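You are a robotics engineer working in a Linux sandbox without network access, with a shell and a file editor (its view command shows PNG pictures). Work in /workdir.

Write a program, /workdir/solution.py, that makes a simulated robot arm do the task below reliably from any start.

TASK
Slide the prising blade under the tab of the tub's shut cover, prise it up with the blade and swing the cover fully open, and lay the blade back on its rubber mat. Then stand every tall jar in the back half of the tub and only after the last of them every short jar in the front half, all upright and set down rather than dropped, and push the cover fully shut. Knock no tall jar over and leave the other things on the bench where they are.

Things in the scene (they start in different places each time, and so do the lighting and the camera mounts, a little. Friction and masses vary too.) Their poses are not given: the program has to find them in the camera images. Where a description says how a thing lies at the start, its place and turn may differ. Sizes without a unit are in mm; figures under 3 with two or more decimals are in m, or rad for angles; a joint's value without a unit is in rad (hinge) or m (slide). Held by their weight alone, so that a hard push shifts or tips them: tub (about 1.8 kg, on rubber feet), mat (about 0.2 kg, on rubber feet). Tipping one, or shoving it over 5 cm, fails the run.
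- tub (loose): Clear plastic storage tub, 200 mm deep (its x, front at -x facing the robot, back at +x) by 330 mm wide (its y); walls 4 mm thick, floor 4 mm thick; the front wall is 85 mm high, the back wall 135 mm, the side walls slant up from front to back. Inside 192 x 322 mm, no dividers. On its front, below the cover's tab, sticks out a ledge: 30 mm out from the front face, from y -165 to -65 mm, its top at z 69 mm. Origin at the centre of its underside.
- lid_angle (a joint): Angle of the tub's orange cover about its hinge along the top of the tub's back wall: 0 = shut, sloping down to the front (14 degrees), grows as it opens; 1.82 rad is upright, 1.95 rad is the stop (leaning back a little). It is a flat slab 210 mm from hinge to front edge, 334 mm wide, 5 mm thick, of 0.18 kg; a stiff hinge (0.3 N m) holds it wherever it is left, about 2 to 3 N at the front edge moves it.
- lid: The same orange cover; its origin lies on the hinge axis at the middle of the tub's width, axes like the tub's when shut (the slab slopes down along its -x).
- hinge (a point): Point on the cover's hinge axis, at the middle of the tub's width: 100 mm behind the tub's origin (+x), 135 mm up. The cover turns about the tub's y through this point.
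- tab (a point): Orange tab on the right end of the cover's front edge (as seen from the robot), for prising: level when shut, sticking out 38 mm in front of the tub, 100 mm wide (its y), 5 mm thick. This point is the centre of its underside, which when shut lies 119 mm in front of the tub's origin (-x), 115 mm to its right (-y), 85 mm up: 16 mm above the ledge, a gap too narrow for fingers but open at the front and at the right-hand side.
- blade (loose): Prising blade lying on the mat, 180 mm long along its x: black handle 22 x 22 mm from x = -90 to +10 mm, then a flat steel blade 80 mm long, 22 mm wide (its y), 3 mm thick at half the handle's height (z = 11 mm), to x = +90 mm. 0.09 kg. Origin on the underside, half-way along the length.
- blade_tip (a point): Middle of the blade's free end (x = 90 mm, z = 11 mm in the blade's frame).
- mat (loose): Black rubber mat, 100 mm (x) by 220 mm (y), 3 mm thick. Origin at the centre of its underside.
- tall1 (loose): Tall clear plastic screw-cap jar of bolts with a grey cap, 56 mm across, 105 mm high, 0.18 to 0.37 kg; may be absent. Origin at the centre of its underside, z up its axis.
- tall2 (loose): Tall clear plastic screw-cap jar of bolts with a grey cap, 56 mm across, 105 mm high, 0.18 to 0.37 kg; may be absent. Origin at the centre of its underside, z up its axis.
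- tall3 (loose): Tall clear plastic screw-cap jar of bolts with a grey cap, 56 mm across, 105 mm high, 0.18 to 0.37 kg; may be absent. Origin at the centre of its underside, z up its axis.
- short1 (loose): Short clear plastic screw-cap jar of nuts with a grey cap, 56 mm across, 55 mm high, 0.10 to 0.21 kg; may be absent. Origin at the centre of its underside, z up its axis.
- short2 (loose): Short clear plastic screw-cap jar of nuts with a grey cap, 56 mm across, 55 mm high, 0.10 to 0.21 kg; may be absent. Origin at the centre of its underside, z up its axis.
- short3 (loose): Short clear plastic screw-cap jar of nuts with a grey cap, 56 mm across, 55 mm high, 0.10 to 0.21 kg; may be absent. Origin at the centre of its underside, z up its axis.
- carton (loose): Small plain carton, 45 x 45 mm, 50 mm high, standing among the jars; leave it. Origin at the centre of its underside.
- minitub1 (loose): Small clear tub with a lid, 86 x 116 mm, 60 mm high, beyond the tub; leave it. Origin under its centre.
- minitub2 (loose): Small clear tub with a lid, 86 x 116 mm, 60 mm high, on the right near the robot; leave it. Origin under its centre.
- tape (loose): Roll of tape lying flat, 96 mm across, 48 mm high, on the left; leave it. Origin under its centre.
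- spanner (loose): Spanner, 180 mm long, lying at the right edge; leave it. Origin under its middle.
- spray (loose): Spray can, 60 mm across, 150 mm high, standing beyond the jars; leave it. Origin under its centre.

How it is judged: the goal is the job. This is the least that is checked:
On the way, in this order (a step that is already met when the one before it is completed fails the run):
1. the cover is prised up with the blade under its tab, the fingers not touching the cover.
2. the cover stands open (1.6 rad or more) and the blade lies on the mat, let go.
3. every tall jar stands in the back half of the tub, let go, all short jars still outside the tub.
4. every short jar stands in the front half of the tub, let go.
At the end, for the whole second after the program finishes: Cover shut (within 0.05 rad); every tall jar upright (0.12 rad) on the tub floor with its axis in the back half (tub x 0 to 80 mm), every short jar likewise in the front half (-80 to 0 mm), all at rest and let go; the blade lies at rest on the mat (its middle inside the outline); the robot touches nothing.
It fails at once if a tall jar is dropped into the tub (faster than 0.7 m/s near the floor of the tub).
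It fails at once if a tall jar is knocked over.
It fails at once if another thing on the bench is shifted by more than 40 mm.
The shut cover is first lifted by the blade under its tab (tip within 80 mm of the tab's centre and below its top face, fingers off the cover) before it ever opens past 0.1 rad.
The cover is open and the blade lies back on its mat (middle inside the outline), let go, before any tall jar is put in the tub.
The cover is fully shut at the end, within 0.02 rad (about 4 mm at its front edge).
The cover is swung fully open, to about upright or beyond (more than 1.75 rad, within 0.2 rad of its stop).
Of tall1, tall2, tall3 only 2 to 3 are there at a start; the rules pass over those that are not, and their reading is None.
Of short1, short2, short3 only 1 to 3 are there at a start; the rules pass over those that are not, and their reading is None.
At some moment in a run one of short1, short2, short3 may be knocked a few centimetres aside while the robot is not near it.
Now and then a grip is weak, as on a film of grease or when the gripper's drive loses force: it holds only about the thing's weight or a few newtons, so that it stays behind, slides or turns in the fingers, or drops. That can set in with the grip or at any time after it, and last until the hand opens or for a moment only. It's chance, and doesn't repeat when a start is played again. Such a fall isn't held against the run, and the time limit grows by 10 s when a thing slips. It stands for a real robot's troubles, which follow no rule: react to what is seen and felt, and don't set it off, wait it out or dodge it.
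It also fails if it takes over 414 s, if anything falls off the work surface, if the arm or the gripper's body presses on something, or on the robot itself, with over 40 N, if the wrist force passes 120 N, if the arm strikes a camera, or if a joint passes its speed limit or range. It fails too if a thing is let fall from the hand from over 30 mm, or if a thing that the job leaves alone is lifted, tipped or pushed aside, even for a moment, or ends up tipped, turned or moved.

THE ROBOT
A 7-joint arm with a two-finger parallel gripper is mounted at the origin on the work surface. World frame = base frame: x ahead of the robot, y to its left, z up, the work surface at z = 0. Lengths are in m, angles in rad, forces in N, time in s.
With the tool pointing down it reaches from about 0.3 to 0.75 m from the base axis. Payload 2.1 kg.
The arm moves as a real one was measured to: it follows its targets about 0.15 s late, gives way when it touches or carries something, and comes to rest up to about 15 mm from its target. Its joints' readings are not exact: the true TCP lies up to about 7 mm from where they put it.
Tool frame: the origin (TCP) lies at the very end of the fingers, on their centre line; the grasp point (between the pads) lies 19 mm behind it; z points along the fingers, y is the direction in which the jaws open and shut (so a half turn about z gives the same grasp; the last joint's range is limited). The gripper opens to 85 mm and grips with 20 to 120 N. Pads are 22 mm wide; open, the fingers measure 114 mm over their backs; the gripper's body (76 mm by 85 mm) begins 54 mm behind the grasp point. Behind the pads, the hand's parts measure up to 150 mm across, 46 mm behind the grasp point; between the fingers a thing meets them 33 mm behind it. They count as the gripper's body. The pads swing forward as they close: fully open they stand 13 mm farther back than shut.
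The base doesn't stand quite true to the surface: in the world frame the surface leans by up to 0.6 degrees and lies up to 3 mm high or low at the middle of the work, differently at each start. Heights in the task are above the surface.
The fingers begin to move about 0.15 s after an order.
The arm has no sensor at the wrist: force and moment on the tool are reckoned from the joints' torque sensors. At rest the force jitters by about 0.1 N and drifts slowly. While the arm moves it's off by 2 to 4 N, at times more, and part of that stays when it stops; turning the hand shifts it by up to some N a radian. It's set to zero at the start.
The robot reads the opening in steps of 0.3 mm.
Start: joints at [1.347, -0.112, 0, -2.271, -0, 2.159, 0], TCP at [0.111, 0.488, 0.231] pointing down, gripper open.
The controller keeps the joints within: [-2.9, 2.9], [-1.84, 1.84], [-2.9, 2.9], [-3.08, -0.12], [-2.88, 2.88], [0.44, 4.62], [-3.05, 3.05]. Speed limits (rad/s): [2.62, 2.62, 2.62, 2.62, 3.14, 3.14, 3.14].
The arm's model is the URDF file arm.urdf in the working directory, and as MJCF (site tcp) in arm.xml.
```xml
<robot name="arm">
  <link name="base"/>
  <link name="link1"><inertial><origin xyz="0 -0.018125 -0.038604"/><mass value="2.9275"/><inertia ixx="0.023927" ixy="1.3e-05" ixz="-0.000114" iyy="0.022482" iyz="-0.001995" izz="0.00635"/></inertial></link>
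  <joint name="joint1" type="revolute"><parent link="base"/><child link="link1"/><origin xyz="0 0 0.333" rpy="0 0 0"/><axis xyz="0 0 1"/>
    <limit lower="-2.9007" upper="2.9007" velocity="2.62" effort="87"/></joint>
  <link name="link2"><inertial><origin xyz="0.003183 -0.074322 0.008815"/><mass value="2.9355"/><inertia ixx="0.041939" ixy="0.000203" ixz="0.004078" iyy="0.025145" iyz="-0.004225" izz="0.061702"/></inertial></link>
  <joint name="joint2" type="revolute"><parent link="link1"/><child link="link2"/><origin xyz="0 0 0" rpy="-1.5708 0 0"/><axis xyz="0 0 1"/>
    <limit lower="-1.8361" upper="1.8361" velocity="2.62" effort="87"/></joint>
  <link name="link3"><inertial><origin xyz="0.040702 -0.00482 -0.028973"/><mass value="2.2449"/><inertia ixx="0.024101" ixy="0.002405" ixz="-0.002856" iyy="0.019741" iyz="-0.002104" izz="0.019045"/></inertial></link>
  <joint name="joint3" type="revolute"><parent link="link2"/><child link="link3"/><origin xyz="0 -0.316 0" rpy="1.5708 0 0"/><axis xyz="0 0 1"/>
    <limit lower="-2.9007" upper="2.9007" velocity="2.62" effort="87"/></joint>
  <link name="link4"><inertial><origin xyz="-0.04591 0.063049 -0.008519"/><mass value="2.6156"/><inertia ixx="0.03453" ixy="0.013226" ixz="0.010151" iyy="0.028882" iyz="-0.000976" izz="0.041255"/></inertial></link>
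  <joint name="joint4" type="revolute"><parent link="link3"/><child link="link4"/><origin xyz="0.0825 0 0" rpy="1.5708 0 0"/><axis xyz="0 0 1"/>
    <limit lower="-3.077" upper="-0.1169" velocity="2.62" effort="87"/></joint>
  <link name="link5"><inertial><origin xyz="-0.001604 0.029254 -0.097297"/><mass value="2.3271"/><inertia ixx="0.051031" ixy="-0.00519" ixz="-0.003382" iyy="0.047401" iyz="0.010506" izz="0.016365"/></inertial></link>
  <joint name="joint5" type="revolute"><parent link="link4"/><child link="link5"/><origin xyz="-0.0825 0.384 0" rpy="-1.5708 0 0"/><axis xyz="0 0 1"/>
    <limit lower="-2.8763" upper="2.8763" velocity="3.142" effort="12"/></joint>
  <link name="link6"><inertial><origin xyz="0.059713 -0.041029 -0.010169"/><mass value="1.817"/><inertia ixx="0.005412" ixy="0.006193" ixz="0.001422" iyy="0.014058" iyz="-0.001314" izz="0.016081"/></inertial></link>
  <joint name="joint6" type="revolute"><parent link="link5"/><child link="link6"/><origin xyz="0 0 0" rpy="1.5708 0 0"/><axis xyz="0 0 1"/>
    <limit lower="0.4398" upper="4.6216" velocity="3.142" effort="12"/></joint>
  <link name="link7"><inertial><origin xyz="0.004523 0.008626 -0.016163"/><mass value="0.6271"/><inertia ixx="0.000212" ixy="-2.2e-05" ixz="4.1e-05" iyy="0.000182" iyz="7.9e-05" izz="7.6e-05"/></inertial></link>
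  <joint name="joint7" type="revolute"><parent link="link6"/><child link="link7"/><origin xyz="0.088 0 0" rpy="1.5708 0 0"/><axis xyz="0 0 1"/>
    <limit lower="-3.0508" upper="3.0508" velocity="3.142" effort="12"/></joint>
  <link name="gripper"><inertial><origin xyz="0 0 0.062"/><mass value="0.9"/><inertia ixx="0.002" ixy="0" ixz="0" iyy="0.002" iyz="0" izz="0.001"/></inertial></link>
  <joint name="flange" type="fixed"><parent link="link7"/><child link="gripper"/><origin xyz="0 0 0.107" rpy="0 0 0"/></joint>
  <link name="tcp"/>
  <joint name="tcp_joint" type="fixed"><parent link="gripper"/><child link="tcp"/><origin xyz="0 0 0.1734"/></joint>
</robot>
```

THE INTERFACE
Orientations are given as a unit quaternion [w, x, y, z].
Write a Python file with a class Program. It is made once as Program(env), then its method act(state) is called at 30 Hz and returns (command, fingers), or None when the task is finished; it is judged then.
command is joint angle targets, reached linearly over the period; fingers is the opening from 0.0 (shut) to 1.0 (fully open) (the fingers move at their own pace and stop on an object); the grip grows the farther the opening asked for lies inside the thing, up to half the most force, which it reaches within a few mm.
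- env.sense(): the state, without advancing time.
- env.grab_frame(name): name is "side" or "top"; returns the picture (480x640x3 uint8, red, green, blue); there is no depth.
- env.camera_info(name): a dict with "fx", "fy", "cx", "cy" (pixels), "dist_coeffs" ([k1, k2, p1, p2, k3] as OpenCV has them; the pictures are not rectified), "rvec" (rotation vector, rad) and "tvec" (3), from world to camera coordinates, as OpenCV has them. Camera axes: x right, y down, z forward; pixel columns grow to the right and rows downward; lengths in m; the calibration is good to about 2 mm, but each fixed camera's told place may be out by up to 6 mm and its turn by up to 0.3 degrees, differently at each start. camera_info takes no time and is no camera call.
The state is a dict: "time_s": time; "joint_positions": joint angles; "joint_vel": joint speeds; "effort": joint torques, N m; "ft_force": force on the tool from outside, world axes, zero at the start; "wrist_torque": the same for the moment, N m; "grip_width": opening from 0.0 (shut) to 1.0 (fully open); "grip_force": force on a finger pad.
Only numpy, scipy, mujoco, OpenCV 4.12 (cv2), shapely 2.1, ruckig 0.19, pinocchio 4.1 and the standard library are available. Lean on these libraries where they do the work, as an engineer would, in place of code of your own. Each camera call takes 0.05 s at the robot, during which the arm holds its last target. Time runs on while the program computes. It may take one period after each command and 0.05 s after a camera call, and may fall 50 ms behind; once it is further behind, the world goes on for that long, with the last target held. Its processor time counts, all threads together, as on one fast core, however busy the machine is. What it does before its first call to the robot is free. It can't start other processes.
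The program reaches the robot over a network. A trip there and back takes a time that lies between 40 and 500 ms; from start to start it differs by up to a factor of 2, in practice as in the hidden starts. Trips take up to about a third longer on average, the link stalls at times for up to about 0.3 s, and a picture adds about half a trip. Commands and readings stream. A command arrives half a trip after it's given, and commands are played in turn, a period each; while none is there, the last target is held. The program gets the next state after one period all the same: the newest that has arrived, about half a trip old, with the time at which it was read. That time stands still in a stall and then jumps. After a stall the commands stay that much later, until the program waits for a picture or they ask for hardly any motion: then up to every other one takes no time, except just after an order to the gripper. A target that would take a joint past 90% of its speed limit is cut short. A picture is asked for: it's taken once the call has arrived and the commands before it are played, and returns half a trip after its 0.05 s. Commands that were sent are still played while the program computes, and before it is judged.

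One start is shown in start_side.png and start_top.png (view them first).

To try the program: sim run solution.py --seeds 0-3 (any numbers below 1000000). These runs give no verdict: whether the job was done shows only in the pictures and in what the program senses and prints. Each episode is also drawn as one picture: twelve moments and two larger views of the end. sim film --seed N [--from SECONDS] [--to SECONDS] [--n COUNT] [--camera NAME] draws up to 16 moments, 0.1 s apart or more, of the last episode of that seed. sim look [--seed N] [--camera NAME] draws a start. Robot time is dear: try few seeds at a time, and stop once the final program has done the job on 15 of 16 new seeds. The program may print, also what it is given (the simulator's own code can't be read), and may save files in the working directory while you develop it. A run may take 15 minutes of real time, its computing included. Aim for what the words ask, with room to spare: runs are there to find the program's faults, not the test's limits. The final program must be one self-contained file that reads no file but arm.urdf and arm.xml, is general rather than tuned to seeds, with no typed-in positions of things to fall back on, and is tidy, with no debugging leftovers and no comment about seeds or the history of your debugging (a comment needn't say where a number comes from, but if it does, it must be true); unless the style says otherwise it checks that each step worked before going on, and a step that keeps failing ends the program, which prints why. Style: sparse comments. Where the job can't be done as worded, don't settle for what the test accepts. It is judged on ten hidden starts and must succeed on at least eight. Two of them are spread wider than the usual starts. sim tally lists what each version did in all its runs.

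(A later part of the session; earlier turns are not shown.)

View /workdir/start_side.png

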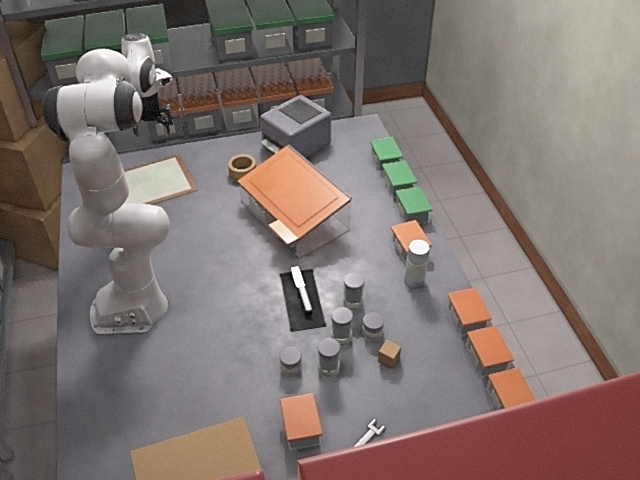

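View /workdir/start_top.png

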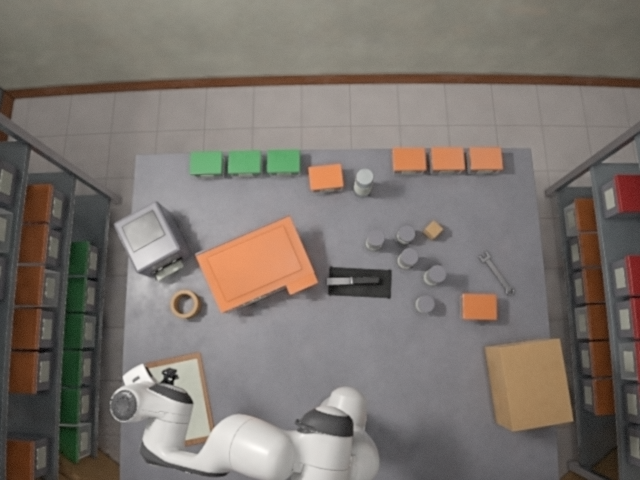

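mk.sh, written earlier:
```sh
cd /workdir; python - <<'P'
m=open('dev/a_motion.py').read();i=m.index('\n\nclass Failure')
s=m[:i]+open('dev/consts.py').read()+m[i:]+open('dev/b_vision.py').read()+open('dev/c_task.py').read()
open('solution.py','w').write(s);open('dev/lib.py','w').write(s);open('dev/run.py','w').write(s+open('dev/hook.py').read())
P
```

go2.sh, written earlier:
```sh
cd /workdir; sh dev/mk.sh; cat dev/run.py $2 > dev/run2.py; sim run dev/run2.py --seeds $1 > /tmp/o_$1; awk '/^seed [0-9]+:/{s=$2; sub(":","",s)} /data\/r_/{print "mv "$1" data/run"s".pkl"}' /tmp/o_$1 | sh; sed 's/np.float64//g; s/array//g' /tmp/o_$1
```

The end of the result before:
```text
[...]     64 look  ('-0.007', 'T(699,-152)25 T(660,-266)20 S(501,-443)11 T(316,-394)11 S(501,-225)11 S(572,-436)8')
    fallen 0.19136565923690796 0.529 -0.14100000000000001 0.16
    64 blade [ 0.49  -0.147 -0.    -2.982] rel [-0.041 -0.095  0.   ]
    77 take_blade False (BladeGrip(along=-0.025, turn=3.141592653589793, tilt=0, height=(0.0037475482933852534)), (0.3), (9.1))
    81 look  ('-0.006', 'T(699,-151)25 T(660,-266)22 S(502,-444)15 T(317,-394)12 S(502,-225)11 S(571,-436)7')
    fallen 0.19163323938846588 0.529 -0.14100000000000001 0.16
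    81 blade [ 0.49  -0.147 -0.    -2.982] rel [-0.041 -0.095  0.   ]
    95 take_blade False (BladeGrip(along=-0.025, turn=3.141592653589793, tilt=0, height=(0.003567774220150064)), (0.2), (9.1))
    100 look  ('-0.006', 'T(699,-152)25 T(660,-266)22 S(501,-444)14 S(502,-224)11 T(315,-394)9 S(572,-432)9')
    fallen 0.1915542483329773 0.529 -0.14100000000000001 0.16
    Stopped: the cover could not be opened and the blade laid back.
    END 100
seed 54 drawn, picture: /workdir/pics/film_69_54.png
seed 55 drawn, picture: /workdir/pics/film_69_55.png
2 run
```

```bash
cd /workdir && python dev/z.py 54 .53 -.08 0 48 105; cp /tmp/Z.png /tmp/Z1.png; python dev/z.py 55 .5 -.08 0 46 100; python -c "
import cv2,numpy as np
cv2.imwrite('/tmp/Z.png',np.hstack([cv2.imread('/tmp/Z1.png')[:,:880],cv2.imread('/tmp/Z.png')[:,:880]]))"
```

View /tmp/Z.png

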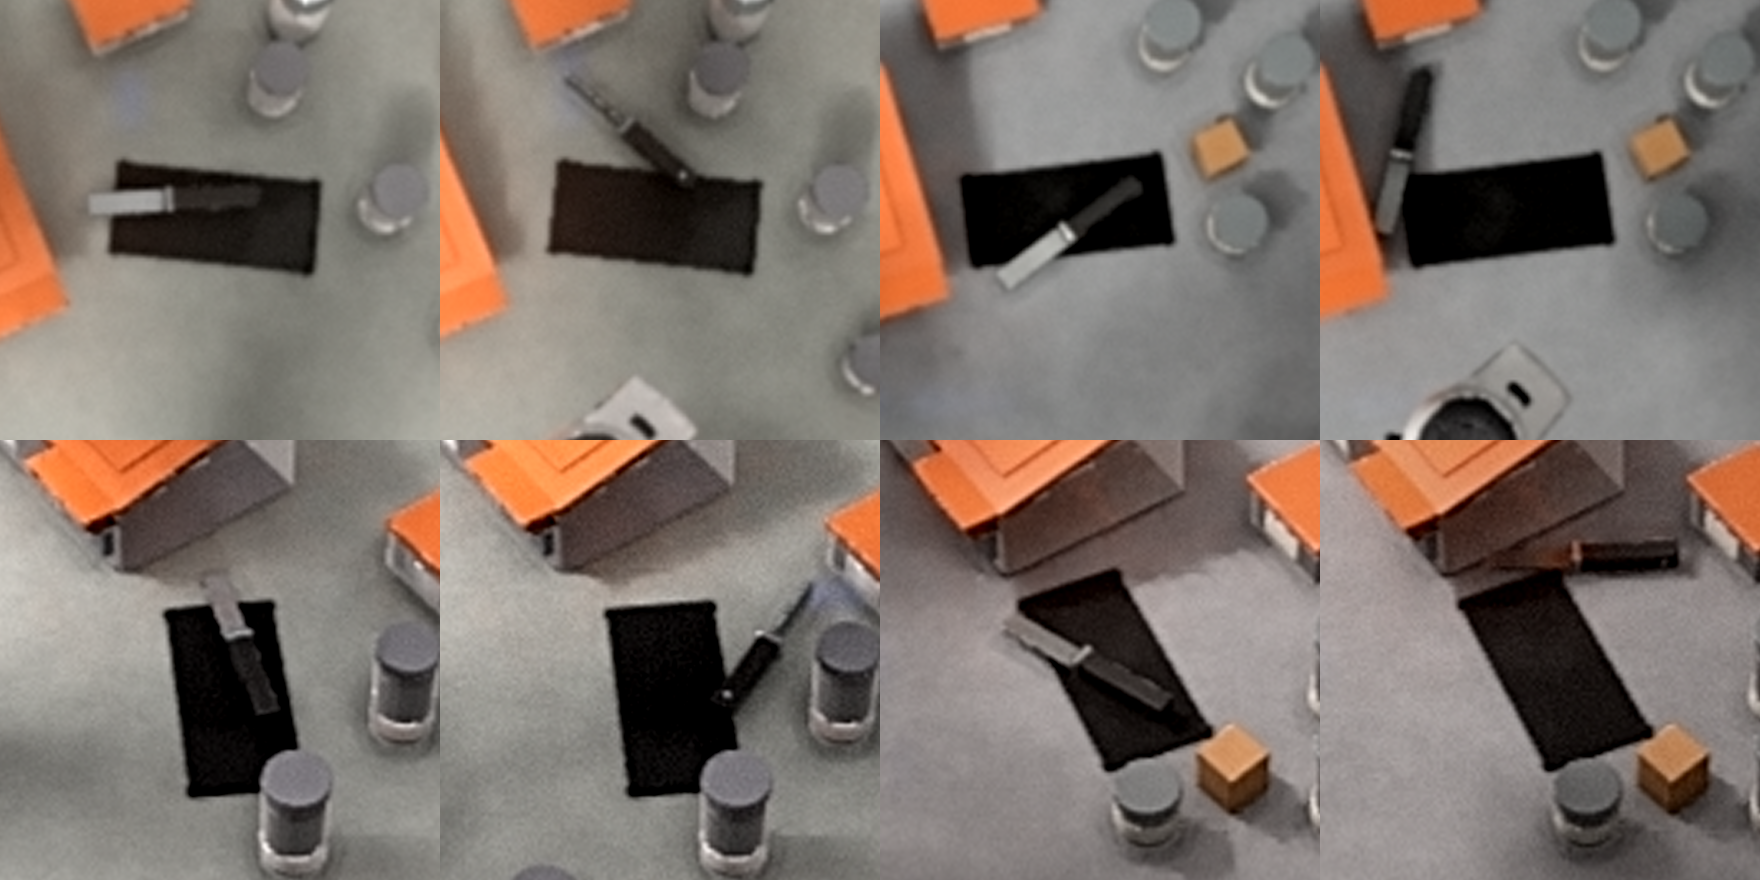

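```bash
cd /workdir && python - <<'P'
t=open('dev/b_vision.py').read()
i=t.index('def find_fallen_blade');j=t.index('def find_clutter')
t=t[:i]+'''def find_fallen_blade(top, mat, tcp):
    """The blade's frame, from its black handle on the bench or in the tub, or None."""
    cell, z = 0.003, mat[2] + 0.018
    image = -top.plan(top.grey, z, cell) / np.median(top.plan(top.grey, 0, 0.02))
    sheet = solid(top.camera.slide(placed(box([-0.054, 0.054], [-0.114, 0.114], [0]), mat), z))[0]
    arm = shapely.LineString([(0, 0), top.camera.slide(tcp, z)[:2]]).buffer(0.07)
    visible = plan_mask(shapely.Point(0, 0).buffer(0.76) - sheet - arm, cell)
    handle = shapely.box(-0.05, -0.011, 0.05, 0.011)
    patches = [(handle, 1), (handle.buffer(0.014) - handle.buffer(0.003), -1)]
    score, x, y, yaw = best_match((image.clip(-0.7, -0.4) + 0.7) * visible, cell, np.arange(0, np.pi, 0.04), patches)
    print("fallen", score, x, y, yaw)
    if score < 0.12:
        return None
    frames = [np.r_[[x, y, mat[2]] + 0.04 * heading(a), a] for a in (yaw, yaw - np.pi)]
    steel = np.array([np.linspace([0.02, y, 0.0125], [0.085, y, 0.0125], 9) for y in (-0.011, -0.004, 0.004, 0.011)])
    return max(frames, key=lambda frame: top.alignment(placed(steel, frame)).mean())


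'''+t[j:]
open('dev/b_vision.py','w').write(t)
t=open('dev/c_task.py').read()
i=t.index('    def open_cover');j=t.index('    # The jars')
t=t[:i]+'''    def open_cover(self):
        for _ in range(5):
            on_mat = self.blade is not None
            if not on_mat:
                self.blade = find_fallen_blade(self.top, self.mat, self.robot.tcp)
            if self.blade is None:
                raise Failure("the blade is not to be seen")
            grip, slant = self.plan_prising()
            if (yield from self.take_blade(grip)):
                if on_mat and self.angle < 1.8 and (yield from self.insert_blade(grip, slant)):
                    yield from self.prise(grip, slant)
                yield from self.lay_blade(grip)
            else:
                yield from self.robot.jaws(BLADE_OPENING)
            yield from self.look()
            self.blade = find_blade_on_mat(self.top, self.mat)
            if self.angle > 1.8 and self.blade is not None and (np.abs(local(self.blade[:3], self.mat)[:2]) < [0.04, 0.08]).all():
                return
        raise Failure("the cover could not be opened and the blade laid back")

'''+t[j:]
open('dev/c_task.py','w').write(t)
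P
sh dev/mk.sh; cat > dev/fb.py <<'P'
from off import *
T=[]
for a in sys.argv[1:]:
    s,t=a.split(':');D=pickle.load(open(f'data/run{s}.pkl','rb'))
    c=Camera(D['info']['top'],17);c.centre,c.rotation=D['cams']['top'];sh=min([x for x in D['shots'] if x[0]=='top'],key=lambda x:abs(x[1]-float(t)));v=View(c,sh[4])
    b=find_blade_on_mat(v,D['mat']);print(a,b,end=' ');b=find_fallen_blade(v,D['mat'],HOME[:3])
    u=c.project(np.array([.5,.05,0]));M=np.c_[np.eye(2)*2.2,220-2.2*u];w=cv2.warpAffine(v.rgb,M,(440,440),flags=cv2.INTER_CUBIC);w=((w/np.median(w)-1)*150+128).clip(0,255).astype(np.uint8)
    if b is not None:
      for P in(box([-.09,.01],[-.011,.011],[.022]),box([.01,.09],[-.011,.011],[.0125])):
        cv2.polylines(w,[(np.array(c.outline([placed(P,b)]).exterior.coords)*2.2+M[:,2]).round().astype(np.int32)],True,(0,255,0))
    T.append(w)
cv2.imwrite('/tmp/T.png',np.vstack([np.hstack(T[i:i+4]) for i in range(0,len(T),4)])[...,::-1])
P
python dev/fb.py 54:48 54:105 55:46 55:100 50:79 51:80 52:85 53:114
```

View /tmp/T.png

```text
54:48 None fallen 0.14130786061286926 0.613 -0.07199999999999995 0.88
54:105 None fallen 0.1399957239627838 0.616 -0.06899999999999995 0.88
55:46 None fallen 0.19313852488994598 0.15100000000000002 -0.08099999999999996 0.0
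55:100 None fallen 0.17677675187587738 0.625 0.05400000000000005 2.88
50:79 [ 0.5  -0.09  0.    1.55] fallen 0.20522764325141907 0.14800000000000002 0.18300000000000005 3.0
51:80 [ 0.46 -0.1  -0.    1.66] fallen 0.24243007600307465 0.16 -0.08399999999999996 0.0
52:85 [ 0.5  -0.18  0.    1.42] fallen 0.19966915249824524 0.14800000000000002 0.16800000000000004 3.04
53:114 [ 0.51 -0.19  0.    1.56] fallen 0.18959811329841614 0.14500000000000002 0.16500000000000004 0.0
```

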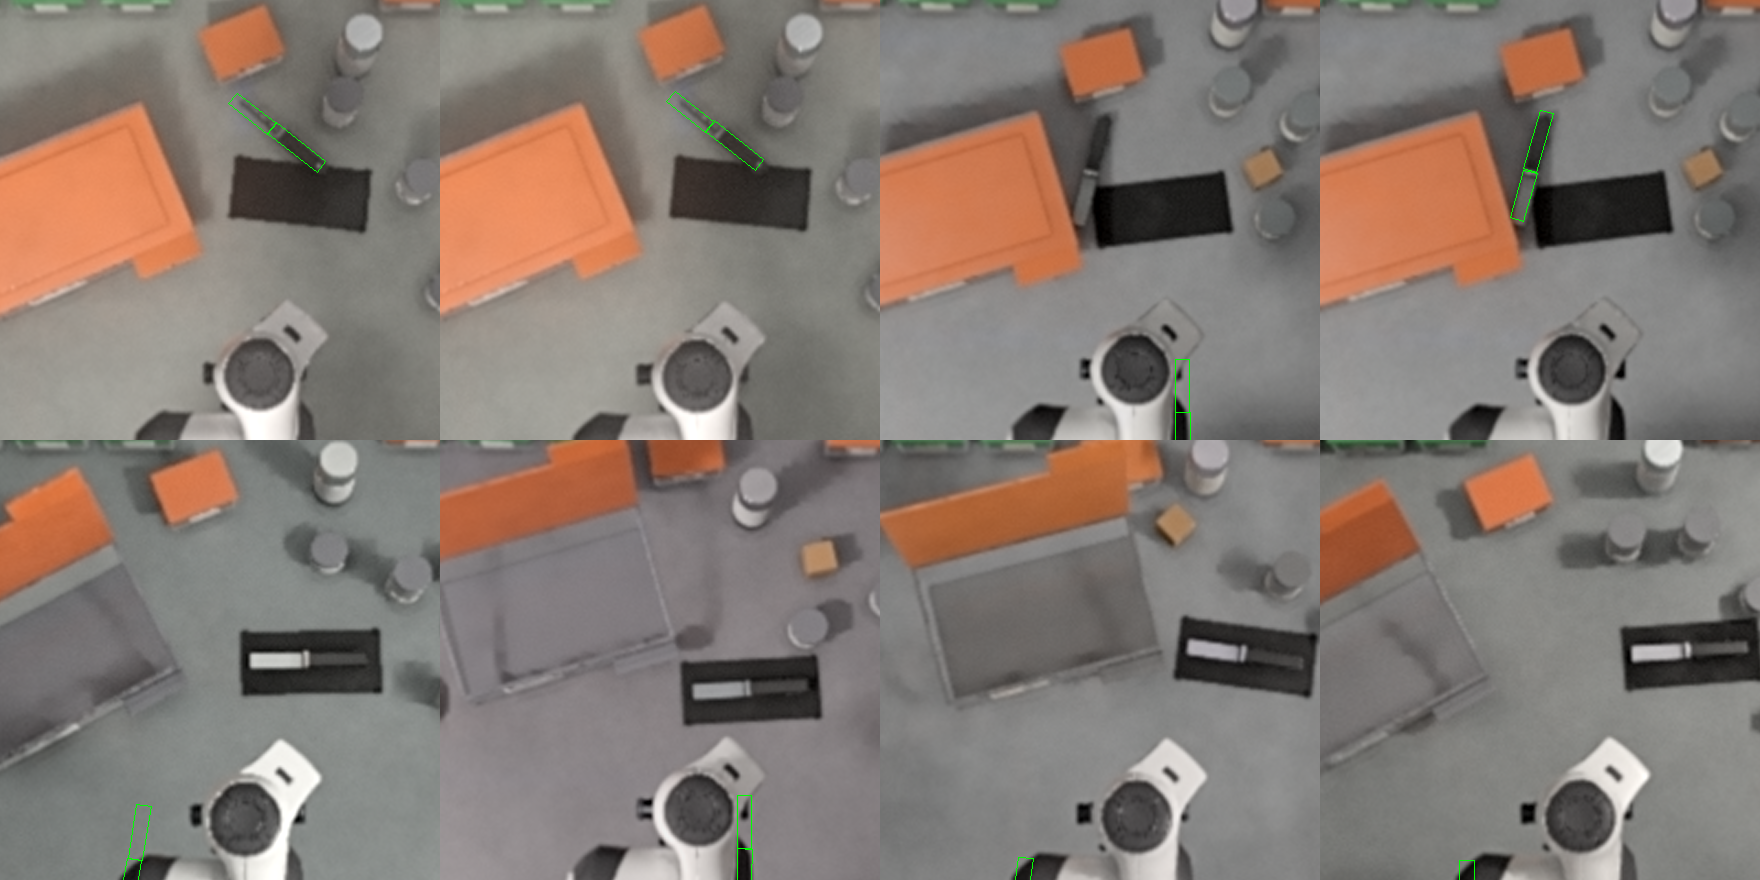

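```bash
cd /workdir && python - <<'P'
t=open('dev/b_vision.py').read()
def rep(a,b,n=1):
    global t
    assert t.count(a)>=1,a
    t=t.replace(a,b)
rep("def find_fallen_blade(top, mat, tcp):","def find_fallen_blade(top, mat):")
rep('''    arm = shapely.LineString([(0, 0), top.camera.slide(tcp, z)[:2]]).buffer(0.07)
    visible = plan_mask(shapely.Point(0, 0).buffer(0.76) - sheet - arm, cell)
''','''    visible = plan_mask((shapely.Point(0, 0).buffer(0.76) & shapely.box(0.2, -0.45, 0.76, 0.45)) - sheet, cell)
''')
rep("score < 0.12:","score < 0.1:")
open('dev/b_vision.py','w').write(t)
t=open('dev/c_task.py').read()
rep('''                self.blade = find_fallen_blade(self.top, self.mat, self.robot.tcp)
            if self.blade is None:
                raise Failure("the blade is not to be seen")
''','''                yield from self.seek_blade()
''')
rep('''    def open_cover(self):
''','''    def seek_blade(self):
        yield from self.robot.swing(ASIDE)
        self.blade = find_fallen_blade(self.view("top", 2), self.mat)
        if self.blade is None:
            raise Failure("the blade is not to be seen")
        yield from self.robot.swing(HOME)

    def open_cover(self):
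''')
rep('''        rooms = {id(grip): grasp_room(grip) for grip in grips}
''','''        rooms = {grip: grasp_room(grip) for grip in grips}
        if max(rooms.values()) <= 0:
            raise Failure("there is no room to grip the blade")
''')
rep("rooms[id(grip)]","rooms[grip]")
rep("@dataclass\nclass BladeGrip","@dataclass(eq=False)\nclass BladeGrip")
open('dev/c_task.py','w').write(t)
t=open('dev/consts.py').read()
rep("HOME = np.array([0.27, 0.0, 0.27, 0.0, 0.0])\n","HOME = np.array([0.27, 0.0, 0.27, 0.0, 0.0])\nASIDE = np.array([0.0, 0.3, 0.27, np.pi / 2, 0.0])\n")
open('dev/consts.py','w').write(t)
t=open('dev/drop.py').read()
rep('''        if s.n==1 and s.tag=='insert_blade' and h[2]>.12:s.drop=True
        if s.n==2 and s.tag=='prise' and h[2]>.095:s.drop=True
        if s.n==3 and s.tag=='lay_blade':s.drop=True
''','''        if s.n==1 and s.tag=='prise' and h[2]>.095:s.drop=True
        if s.n==3 and s.tag=='prise' and local(h[:3],s.tub)[0]>.03:s.drop=True
''')
open('dev/drop.py','w').write(t)
P
sh dev/go2.sh 56-57 dev/drop.py | cut -c1-200
```

```text
seed 56: ran (156.08 s, 9.02 s of it while the program computed)
  peaks (forces smoothed over 0.04 s; joint_speed as a share of its limit): {'wrist_N': 14.37, 'joint_speed': 0.56}
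  printed:
    data/r_5564497.pkl
    19 calibrate  (([-8.8,  9.1, 10.2,  5.7, 19.2, -2.9,  0. ]), ([0.11 , 0.318, 0.195, 0.081, 0.224, 0.23 , 0.47 , 0.285, 0.324]))
    30 feel_bench  ((-0.9), ([ 0.532,  0.236, -0.   ,  0.431]), 'T(637,-299)19 T(485,-266)14 S(512,-456)12 T(472,-352)11 S(573,-365)10')
    30 blade [ 0.595 -0.111  0.002 -1.556] rel [-0.019  0.006  0.003]
    42 take_blade True (BladeGrip(along=-0.025, turn=0, tilt=0, height=(0.003962328654017803)), (0.2), (20.6))
    54 insert_blade True 
    56 ** weak/lost (True, np.False_) prise [394.6  -0.7  92.6] 0.0
    56 ** weak/lost (np.False_, np.False_) prise [393.4  -2.2 109.7] 0.0
    56 ** weak/lost (np.False_, np.True_) prise [393.3  -2.2 109.7] 0.0
    57 prise  0.5
    57 lay_blade  0.2
    57 ** weak/lost (np.False_, False) look [375.3 -28.2 105.2] 0.0
    60 look  ('0.061', 'T(474,-352)16 T(485,-266)15 T(639,-298)15 S(512,-456)15 S(572,-364)10')
    fallen 0.14834871888160706 0.394 -0.04799999999999993 1.56
    66 blade [ 0.394 -0.008 -0.001  1.56 ] rel [ 0.185 -0.089  0.   ]
    77 take_blade True (BladeGrip(along=-0.025, turn=0, tilt=0, height=(0.0031842742753321364)), (-2.4), (20.6))
    89 ** weak/lost (np.False_, np.True_) lay_blade [ 575.2 -129.5    7.1] 59.6
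    89 ** weak/lost (np.False_, np.False_) lay_blade [ 575.5 -129.5    7.3] 59.3
    90 lay_blade  6.9
    93 look  ('0.061', 'T(475,-352)16 T(485,-266)15 T(640,-297)15 S(513,-457)15 S(574,-364)10')
    93 blade [ 0.583 -0.097  0.002  1.706] rel [-0.007 -0.008  0.003]
    107 take_blade True (BladeGrip(along=-0.025, turn=0, tilt=0, height=(0.0034407821148778363)), (0.5), (20.9))
    107 insert_blade False 
    107 ** weak/lost (True, np.False_) lay_blade [ 585.1 -122.1    7. ] 16.0
    108 ** weak/lost (False, np.False_) lay_blade [ 591.3 -123.3   37.7] 64.9
    119 ** weak/lost (np.False_, np.True_) lay_blade [ 574.7 -129.4    8.9] 65.6
    119 ** weak/lost (np.False_, np.False_) lay_blade [ 574.8 -129.3    9.5] 65.4
    121 lay_blade  7.6
    124 look  ('0.061', 'T(473,-351)16 T(485,-267)16 T(640,-296)15 S(513,-457)15 S(573,-364)10 S(452,-573)-4')
    124 blade [ 0.586 -0.104  0.002  1.72 ] rel [-0.01  -0.001  0.003]
    134 take_blade False (BladeGrip(along=-0.025, turn=0, tilt=0, height=0.001), (22.4), (46.1))
    138 look  ('0.062', 'T(473,-351)16 T(640,-297)16 T(485,-267)14 S(512,-458)14 S(574,-364)9')
    138 blade [ 0.586 -0.104  0.002  1.72 ] rel [-0.01  -0.001  0.003]
    148 take_blade False (BladeGrip(along=-0.025, turn=0, tilt=0, height=0.001), (22.4), (46.1))
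    153 look  ('0.061', 'T(475,-352)16 T(485,-268)15 T(638,-298)14 S(513,-457)14 S(573,-364)10')
    Stopped: the cover could not be opened and the blade laid back.
    END 153
seed 57: ran (152.8 s, 6.53 s of it while the program computed)
  peaks (forces smoothed over 0.04 s; joint_speed as a share of its limit): {'wrist_N': 14.74, 'joint_speed': 0.56}
  printed:
    data/r_5581273.pkl
    3 ** weak/lost (True, False) calibrate [147.8 493.8 223.3] 0.0
    3 ** weak/lost (False, False) calibrate [169.9 493.2 222.6] 0.0
    20 calibrate  (([-8.1,  9.2, 11. ,  5.7, 18.9, -3. , -0. ]), ([0.338, 0.23 , 0.165, 0.374, 0.318, 0.292, 0.299, 0.165, 0.469]))
    32 feel_bench  ((-2.0), ([ 0.577,  0.156, -0.   ,  0.331]), 'T(625,-288)25 T(616,-201)22 S(358,-308)12')
    32 blade [ 0.52  -0.244  0.001 -1.467] rel [ 0.013 -0.036  0.003]
    43 take_blade True (BladeGrip(along=-0.055, turn=0, tilt=0.25, height=(0.0051201824139123706)), (-0.3), (20.6))
    58 insert_blade True 
    60 ** weak/lost (True, np.False_) prise [400.1 -87.7  90.1] 0.0
    61 ** weak/lost (np.False_, np.True_) prise [396.7 -86.  110.3] 0.0
    61 prise  0.5
    61 lay_blade  -0.3
    61 ** weak/lost (np.False_, False) look [ 379.9 -107.3  106.6] 0.0
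    64 look  ('0.058', 'T(626,-289)27 T(616,-202)25 S(380,-362)11')
    fallen 0.15412883460521698 0.37 -0.05399999999999994 0.28
    71 blade [ 0.408 -0.043 -0.002  0.28 ] rel [-0.085  0.171  0.   ]
    81 take_blade True (BladeGrip(along=-0.025, turn=0, tilt=0, height=(0.0017446801844155126)), (-4.8), (20.6))
    94 ** weak/lost (np.False_, np.True_) lay_blade [ 486.4 -235.     6.5] 60.5
    94 ** weak/lost (np.False_, np.False_) lay_blade [ 486.5 -235.     6.8] 60.1
    95 lay_blade  6.1
    99 look  ('0.514', 'T(626,-289)29 T(616,-201)26 S(380,-362)13 T(439,-374)11')
    99 blade [ 0.487 -0.21   0.001  1.655] rel [-0.018 -0.     0.003]
    113 take_blade True (BladeGrip(along=-0.025, turn=0, tilt=0, height=(0.00404726830786226)), (-1.8), (20.6))
    124 insert_blade True 
    132 prise  0.5
    144 ** weak/lost (np.False_, np.True_) lay_blade [ 486.4 -235.     5.4] 59.4
    144 ** weak/lost (np.False_, np.False_) lay_blade [ 486.4 -235.     5.4] 59.0
    145 lay_blade  5.3
    149 look  ('1.905', 'T(626,-289)27 T(616,-201)22 S(379,-364)16 T(441,-373)13')
    END 149
seed 56 drawn, picture: /workdir/pics/film_71_56.png
seed 57 drawn, picture: /workdir/pics/film_71_57.png
2 run
```

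```bash
cd /workdir && python dev/z.py 56 .55 -.09 0 60 93 124; cp /tmp/Z.png /tmp/Z1.png; python dev/z.py 57 .42 -.33 0 64 99 149
```

View /tmp/Z1.png

View /tmp/Z.png

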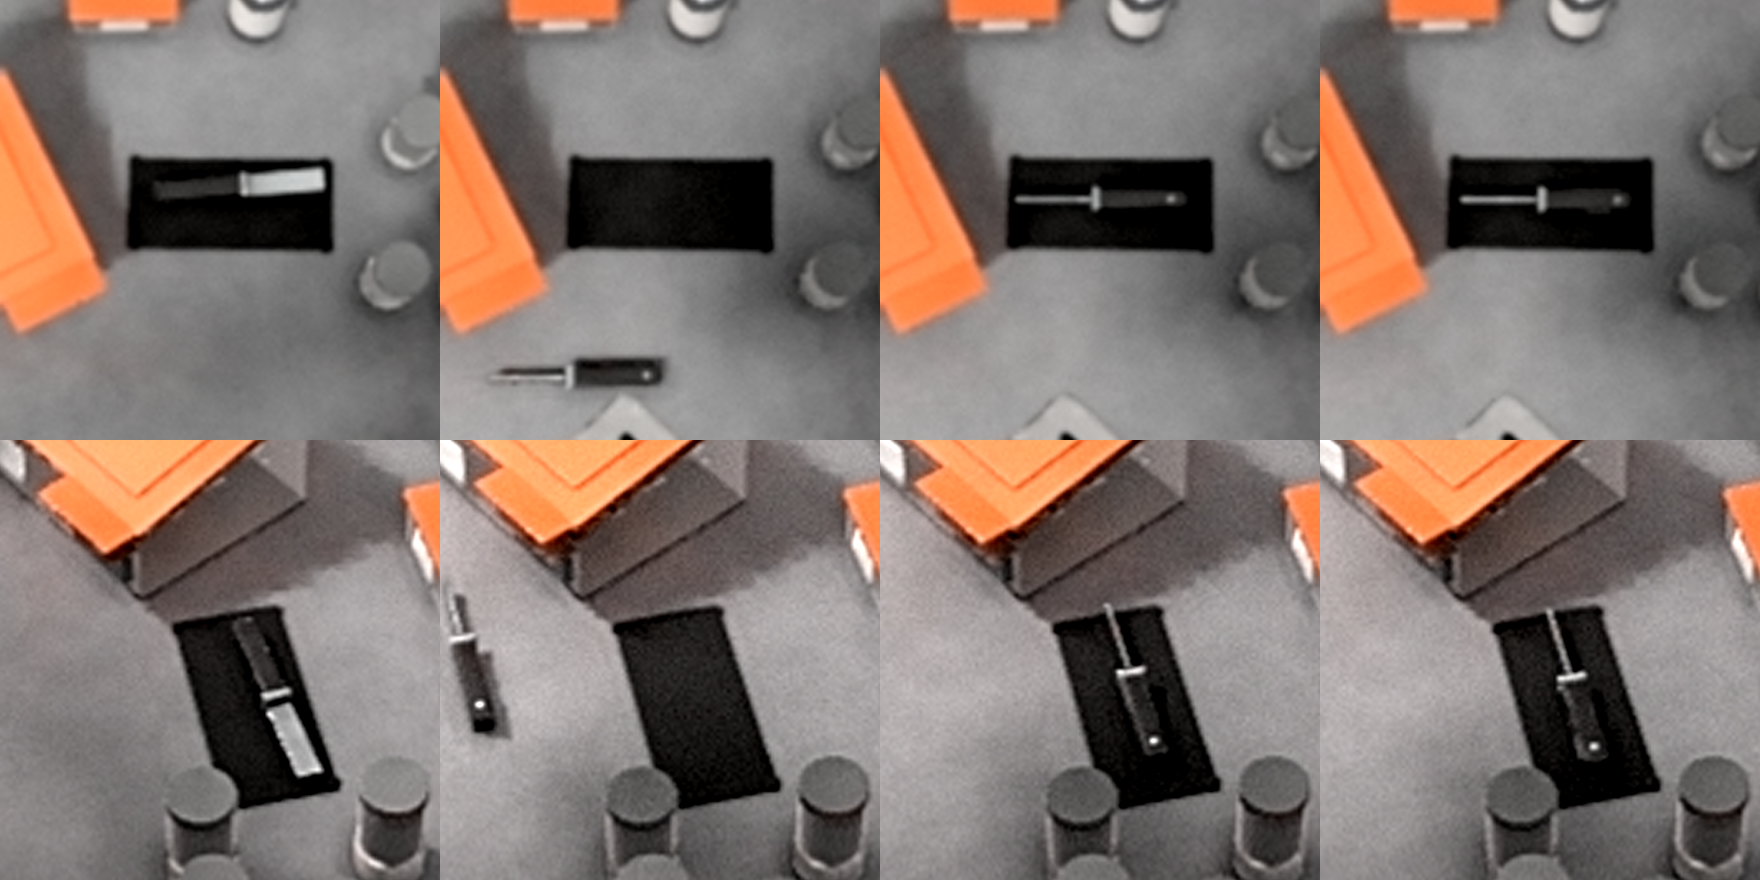

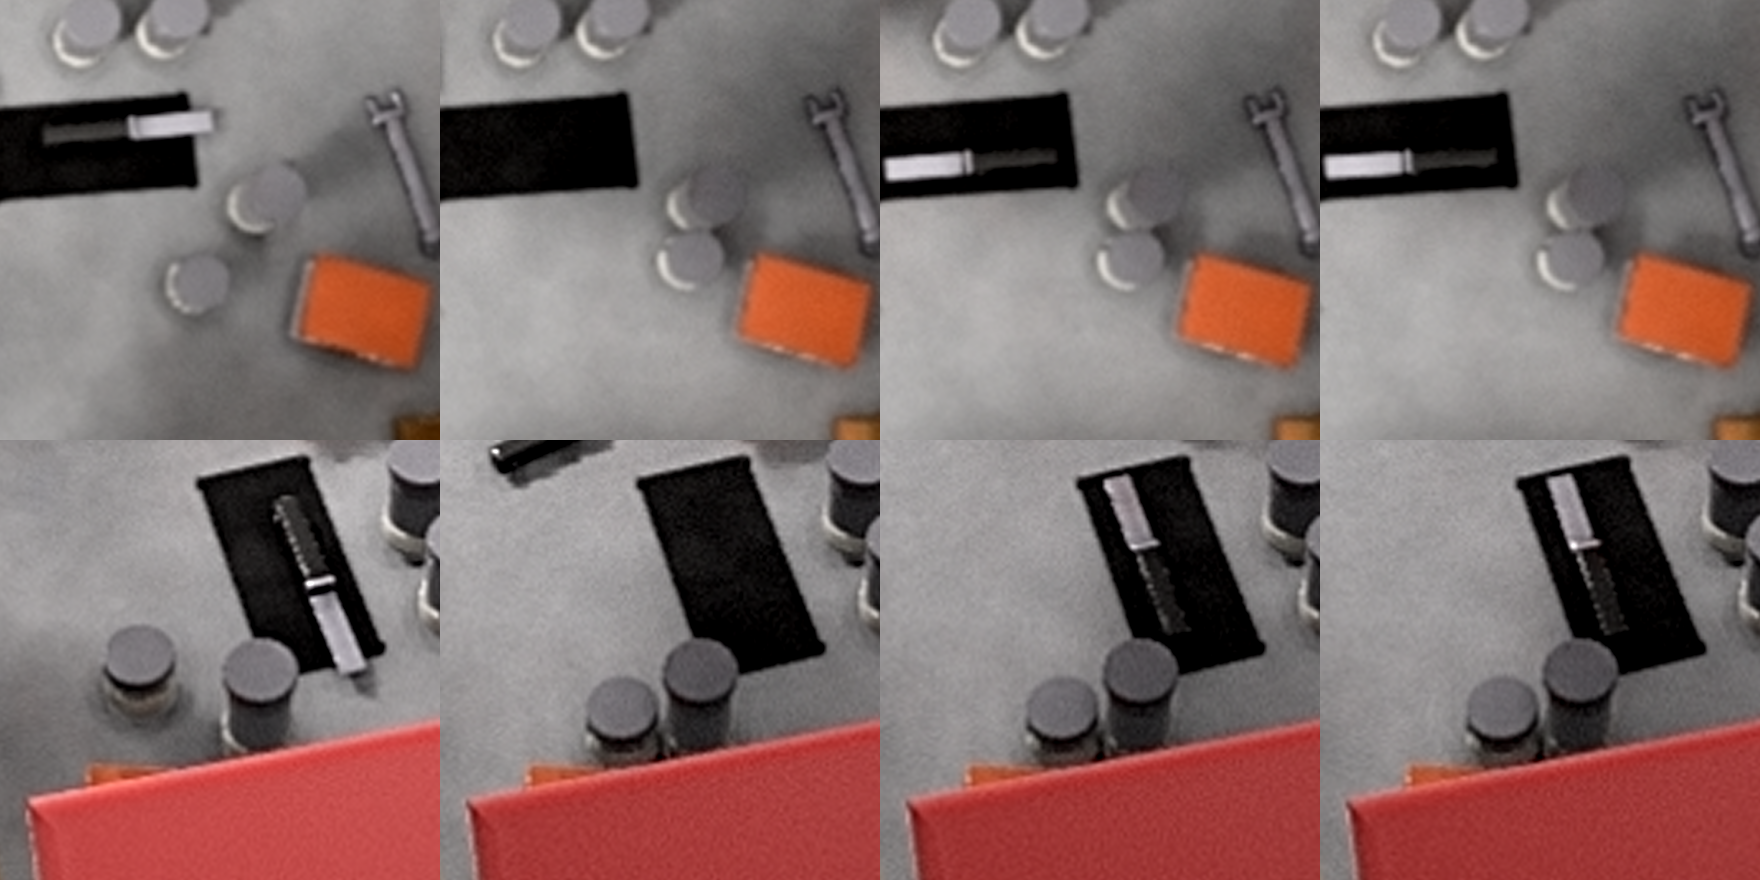

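```bash
cd /workdir && cat > dev/j9.py <<'P'
from off import *
D=pickle.load(open('data/run57.pkl','rb'))
for t in(0,64,99,149):
    V=[]
    for n in('top','side'):
        c=Camera(D['info'][n],17 if n=='top' else 8);c.centre,c.rotation=D['cams'][n];V.append(View(c,min([x for x in D['shots'] if x[0]==n],key=lambda x:abs(x[1]-t))[4]))
    top,side=V;p=np.array([[.44,-.374,D['floor']+.105]])
    a,la=centre_caps(top,p,[(.006,.002),(.001,.0005)]);b,lb=centre_caps(side,p,[(.006,.002),(.001,.0005)])
    f=np.c_[jar_cues(top,a,TALL),jar_cues(side,b,TALL)][0];w=np.ravel(JAR_WEIGHTS[TALL])
    r=top.camera.slide(cap_candidates(top,D['floor']+.08,.1),p[0,2]);r2=top.camera.slide(cap_candidates(top,D['floor']+.08,.27),p[0,2])
    print(t,a*1e3,la,b*1e3,lb,f[:13]@w[:13],f[13:]@w[13:],np.linalg.norm(r-p,axis=1).min()*1e3,np.linalg.norm(r2-p,axis=1).min()*1e3,len(r),len(r2),f[:13])
F=pickle.load(open('data/feat2.pkl','rb'));TR=pickle.load(open('data/truth2.pkl','rb'));L=[];N=[]
for s in range(len(F)):
  for k,h in enumerate((SHORT,TALL)):
    B,f=F[s][k];sc=f@np.ravel(JAR_WEIGHTS[h])
    for b,x,v in zip(B,f,sc):
        d=min(np.linalg.norm((b-p)[:2]) for p,c in TR[s])
        if d<.002 and any(c==k and np.linalg.norm((b-p)[:2])<.002 for p,c in TR[s]):L.append((x[0],x[13],v))
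        if d>.05 and v>-3 and np.hypot(*b[:2])<.785:N.append((s,k,*b[:2],x[0],x[13],v))
L=np.array(L);print(L[np.argsort(L[:,0])][:16]);print(np.array(N))
P
python dev/j9.py
```

```text
0 [[ 438.   -375.5   102.96]] [0.16] [[ 438.5  -379.5   102.96]] [0.85] 2.0274081130620387 8.610822201464341 3.2707046628475025 3.2707046628475025 828 148 [ 0.16  1.    0.35  0.17  0.03 -0.29  1.    0.86  0.38  0.15  0.    0.51  0.83]
64 [[ 439.5  -370.5   102.96]] [0.21] [[ 439.5  -379.5   102.96]] [0.89] -6.669085466912944 9.080802286577823 2.416797680267322 2.416797680267322 847 144 [ 0.21  1.    0.39  0.34  0.05 -0.89  1.    0.38  0.71  0.19  0.   -0.36  0.54]
99 [[ 438.5  -374.5   102.96]] [0.28] [[ 439.   -379.5   102.96]] [0.87] 2.0209087143779976 9.218619605554693 2.416797680267322 2.416797680267322 835 133 [ 0.28  1.    0.56  0.33  0.08 -0.76  1.    0.61  0.63  0.23  0.    0.61  0.77]
149 [[ 440.5  -373.    102.96]] [0.33] [[ 439.   -380.    102.96]] [0.87] 2.0219978583334237 8.884442922705164 0.7682579818064138 0.7682579818064138 862 147 [ 0.33  1.    0.57  0.47  0.06 -0.82  1.    0.63  0.54  0.27  0.    0.46  0.78]
[[ 0.2   0.54  7.27]
 [ 0.21  0.    1.97]
 [ 0.21  0.51  6.16]
 [ 0.21  0.51  6.16]
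 [ 0.21  0.49  6.49]
 [ 0.24  0.9  18.53]
 [ 0.24  0.9  18.54]
 [ 0.25  0.85  5.32]
 [ 0.27  0.71 11.1 ]
 [ 0.27  0.7  11.36]
 [ 0.29  0.47 12.14]
 [ 0.29  0.46 11.92]
 [ 0.29  0.46 11.92]
 [ 0.3   0.55 10.52]
 [ 0.3   0.55 10.62]
 [ 0.3   0.63 10.78]]
[[ 1.    0.    0.73  0.21  0.19  0.17 -2.24]
 [ 9.    0.    0.31 -0.63  0.14  0.   -1.29]
 [12.    1.    0.49 -0.61  0.12 -0.1  -0.4 ]
 [13.    0.    0.38 -0.65  0.14  0.   -2.51]
 [20.    0.    0.5  -0.4   0.13  0.03 -1.82]
 [23.    0.    0.46 -0.53  0.14  0.   -2.86]
 [24.    0.    0.31 -0.59  0.16  0.   -1.12]
 [27.    0.    0.44 -0.62  0.14  0.   -2.43]
 [33.    0.    0.56 -0.48  0.16  0.   -2.07]
 [34.    0.    0.25 -0.56  0.16  0.   -2.83]
 [35.    1.    0.27 -0.72  0.18  0.   -2.12]
 [47.    0.    0.35 -0.53  0.14  0.   -2.4 ]
 [50.    0.    0.6   0.26  0.27  0.5  -1.29]
 [58.    0.    0.5  -0.6   0.11  0.   -2.04]
 [59.    0.    0.5  -0.6   0.13  0.   -1.78]
 [63.    0.    0.42 -0.45  0.22  0.   -2.86]
 [75.    1.    0.34 -0.49  0.11  0.    0.52]]
```

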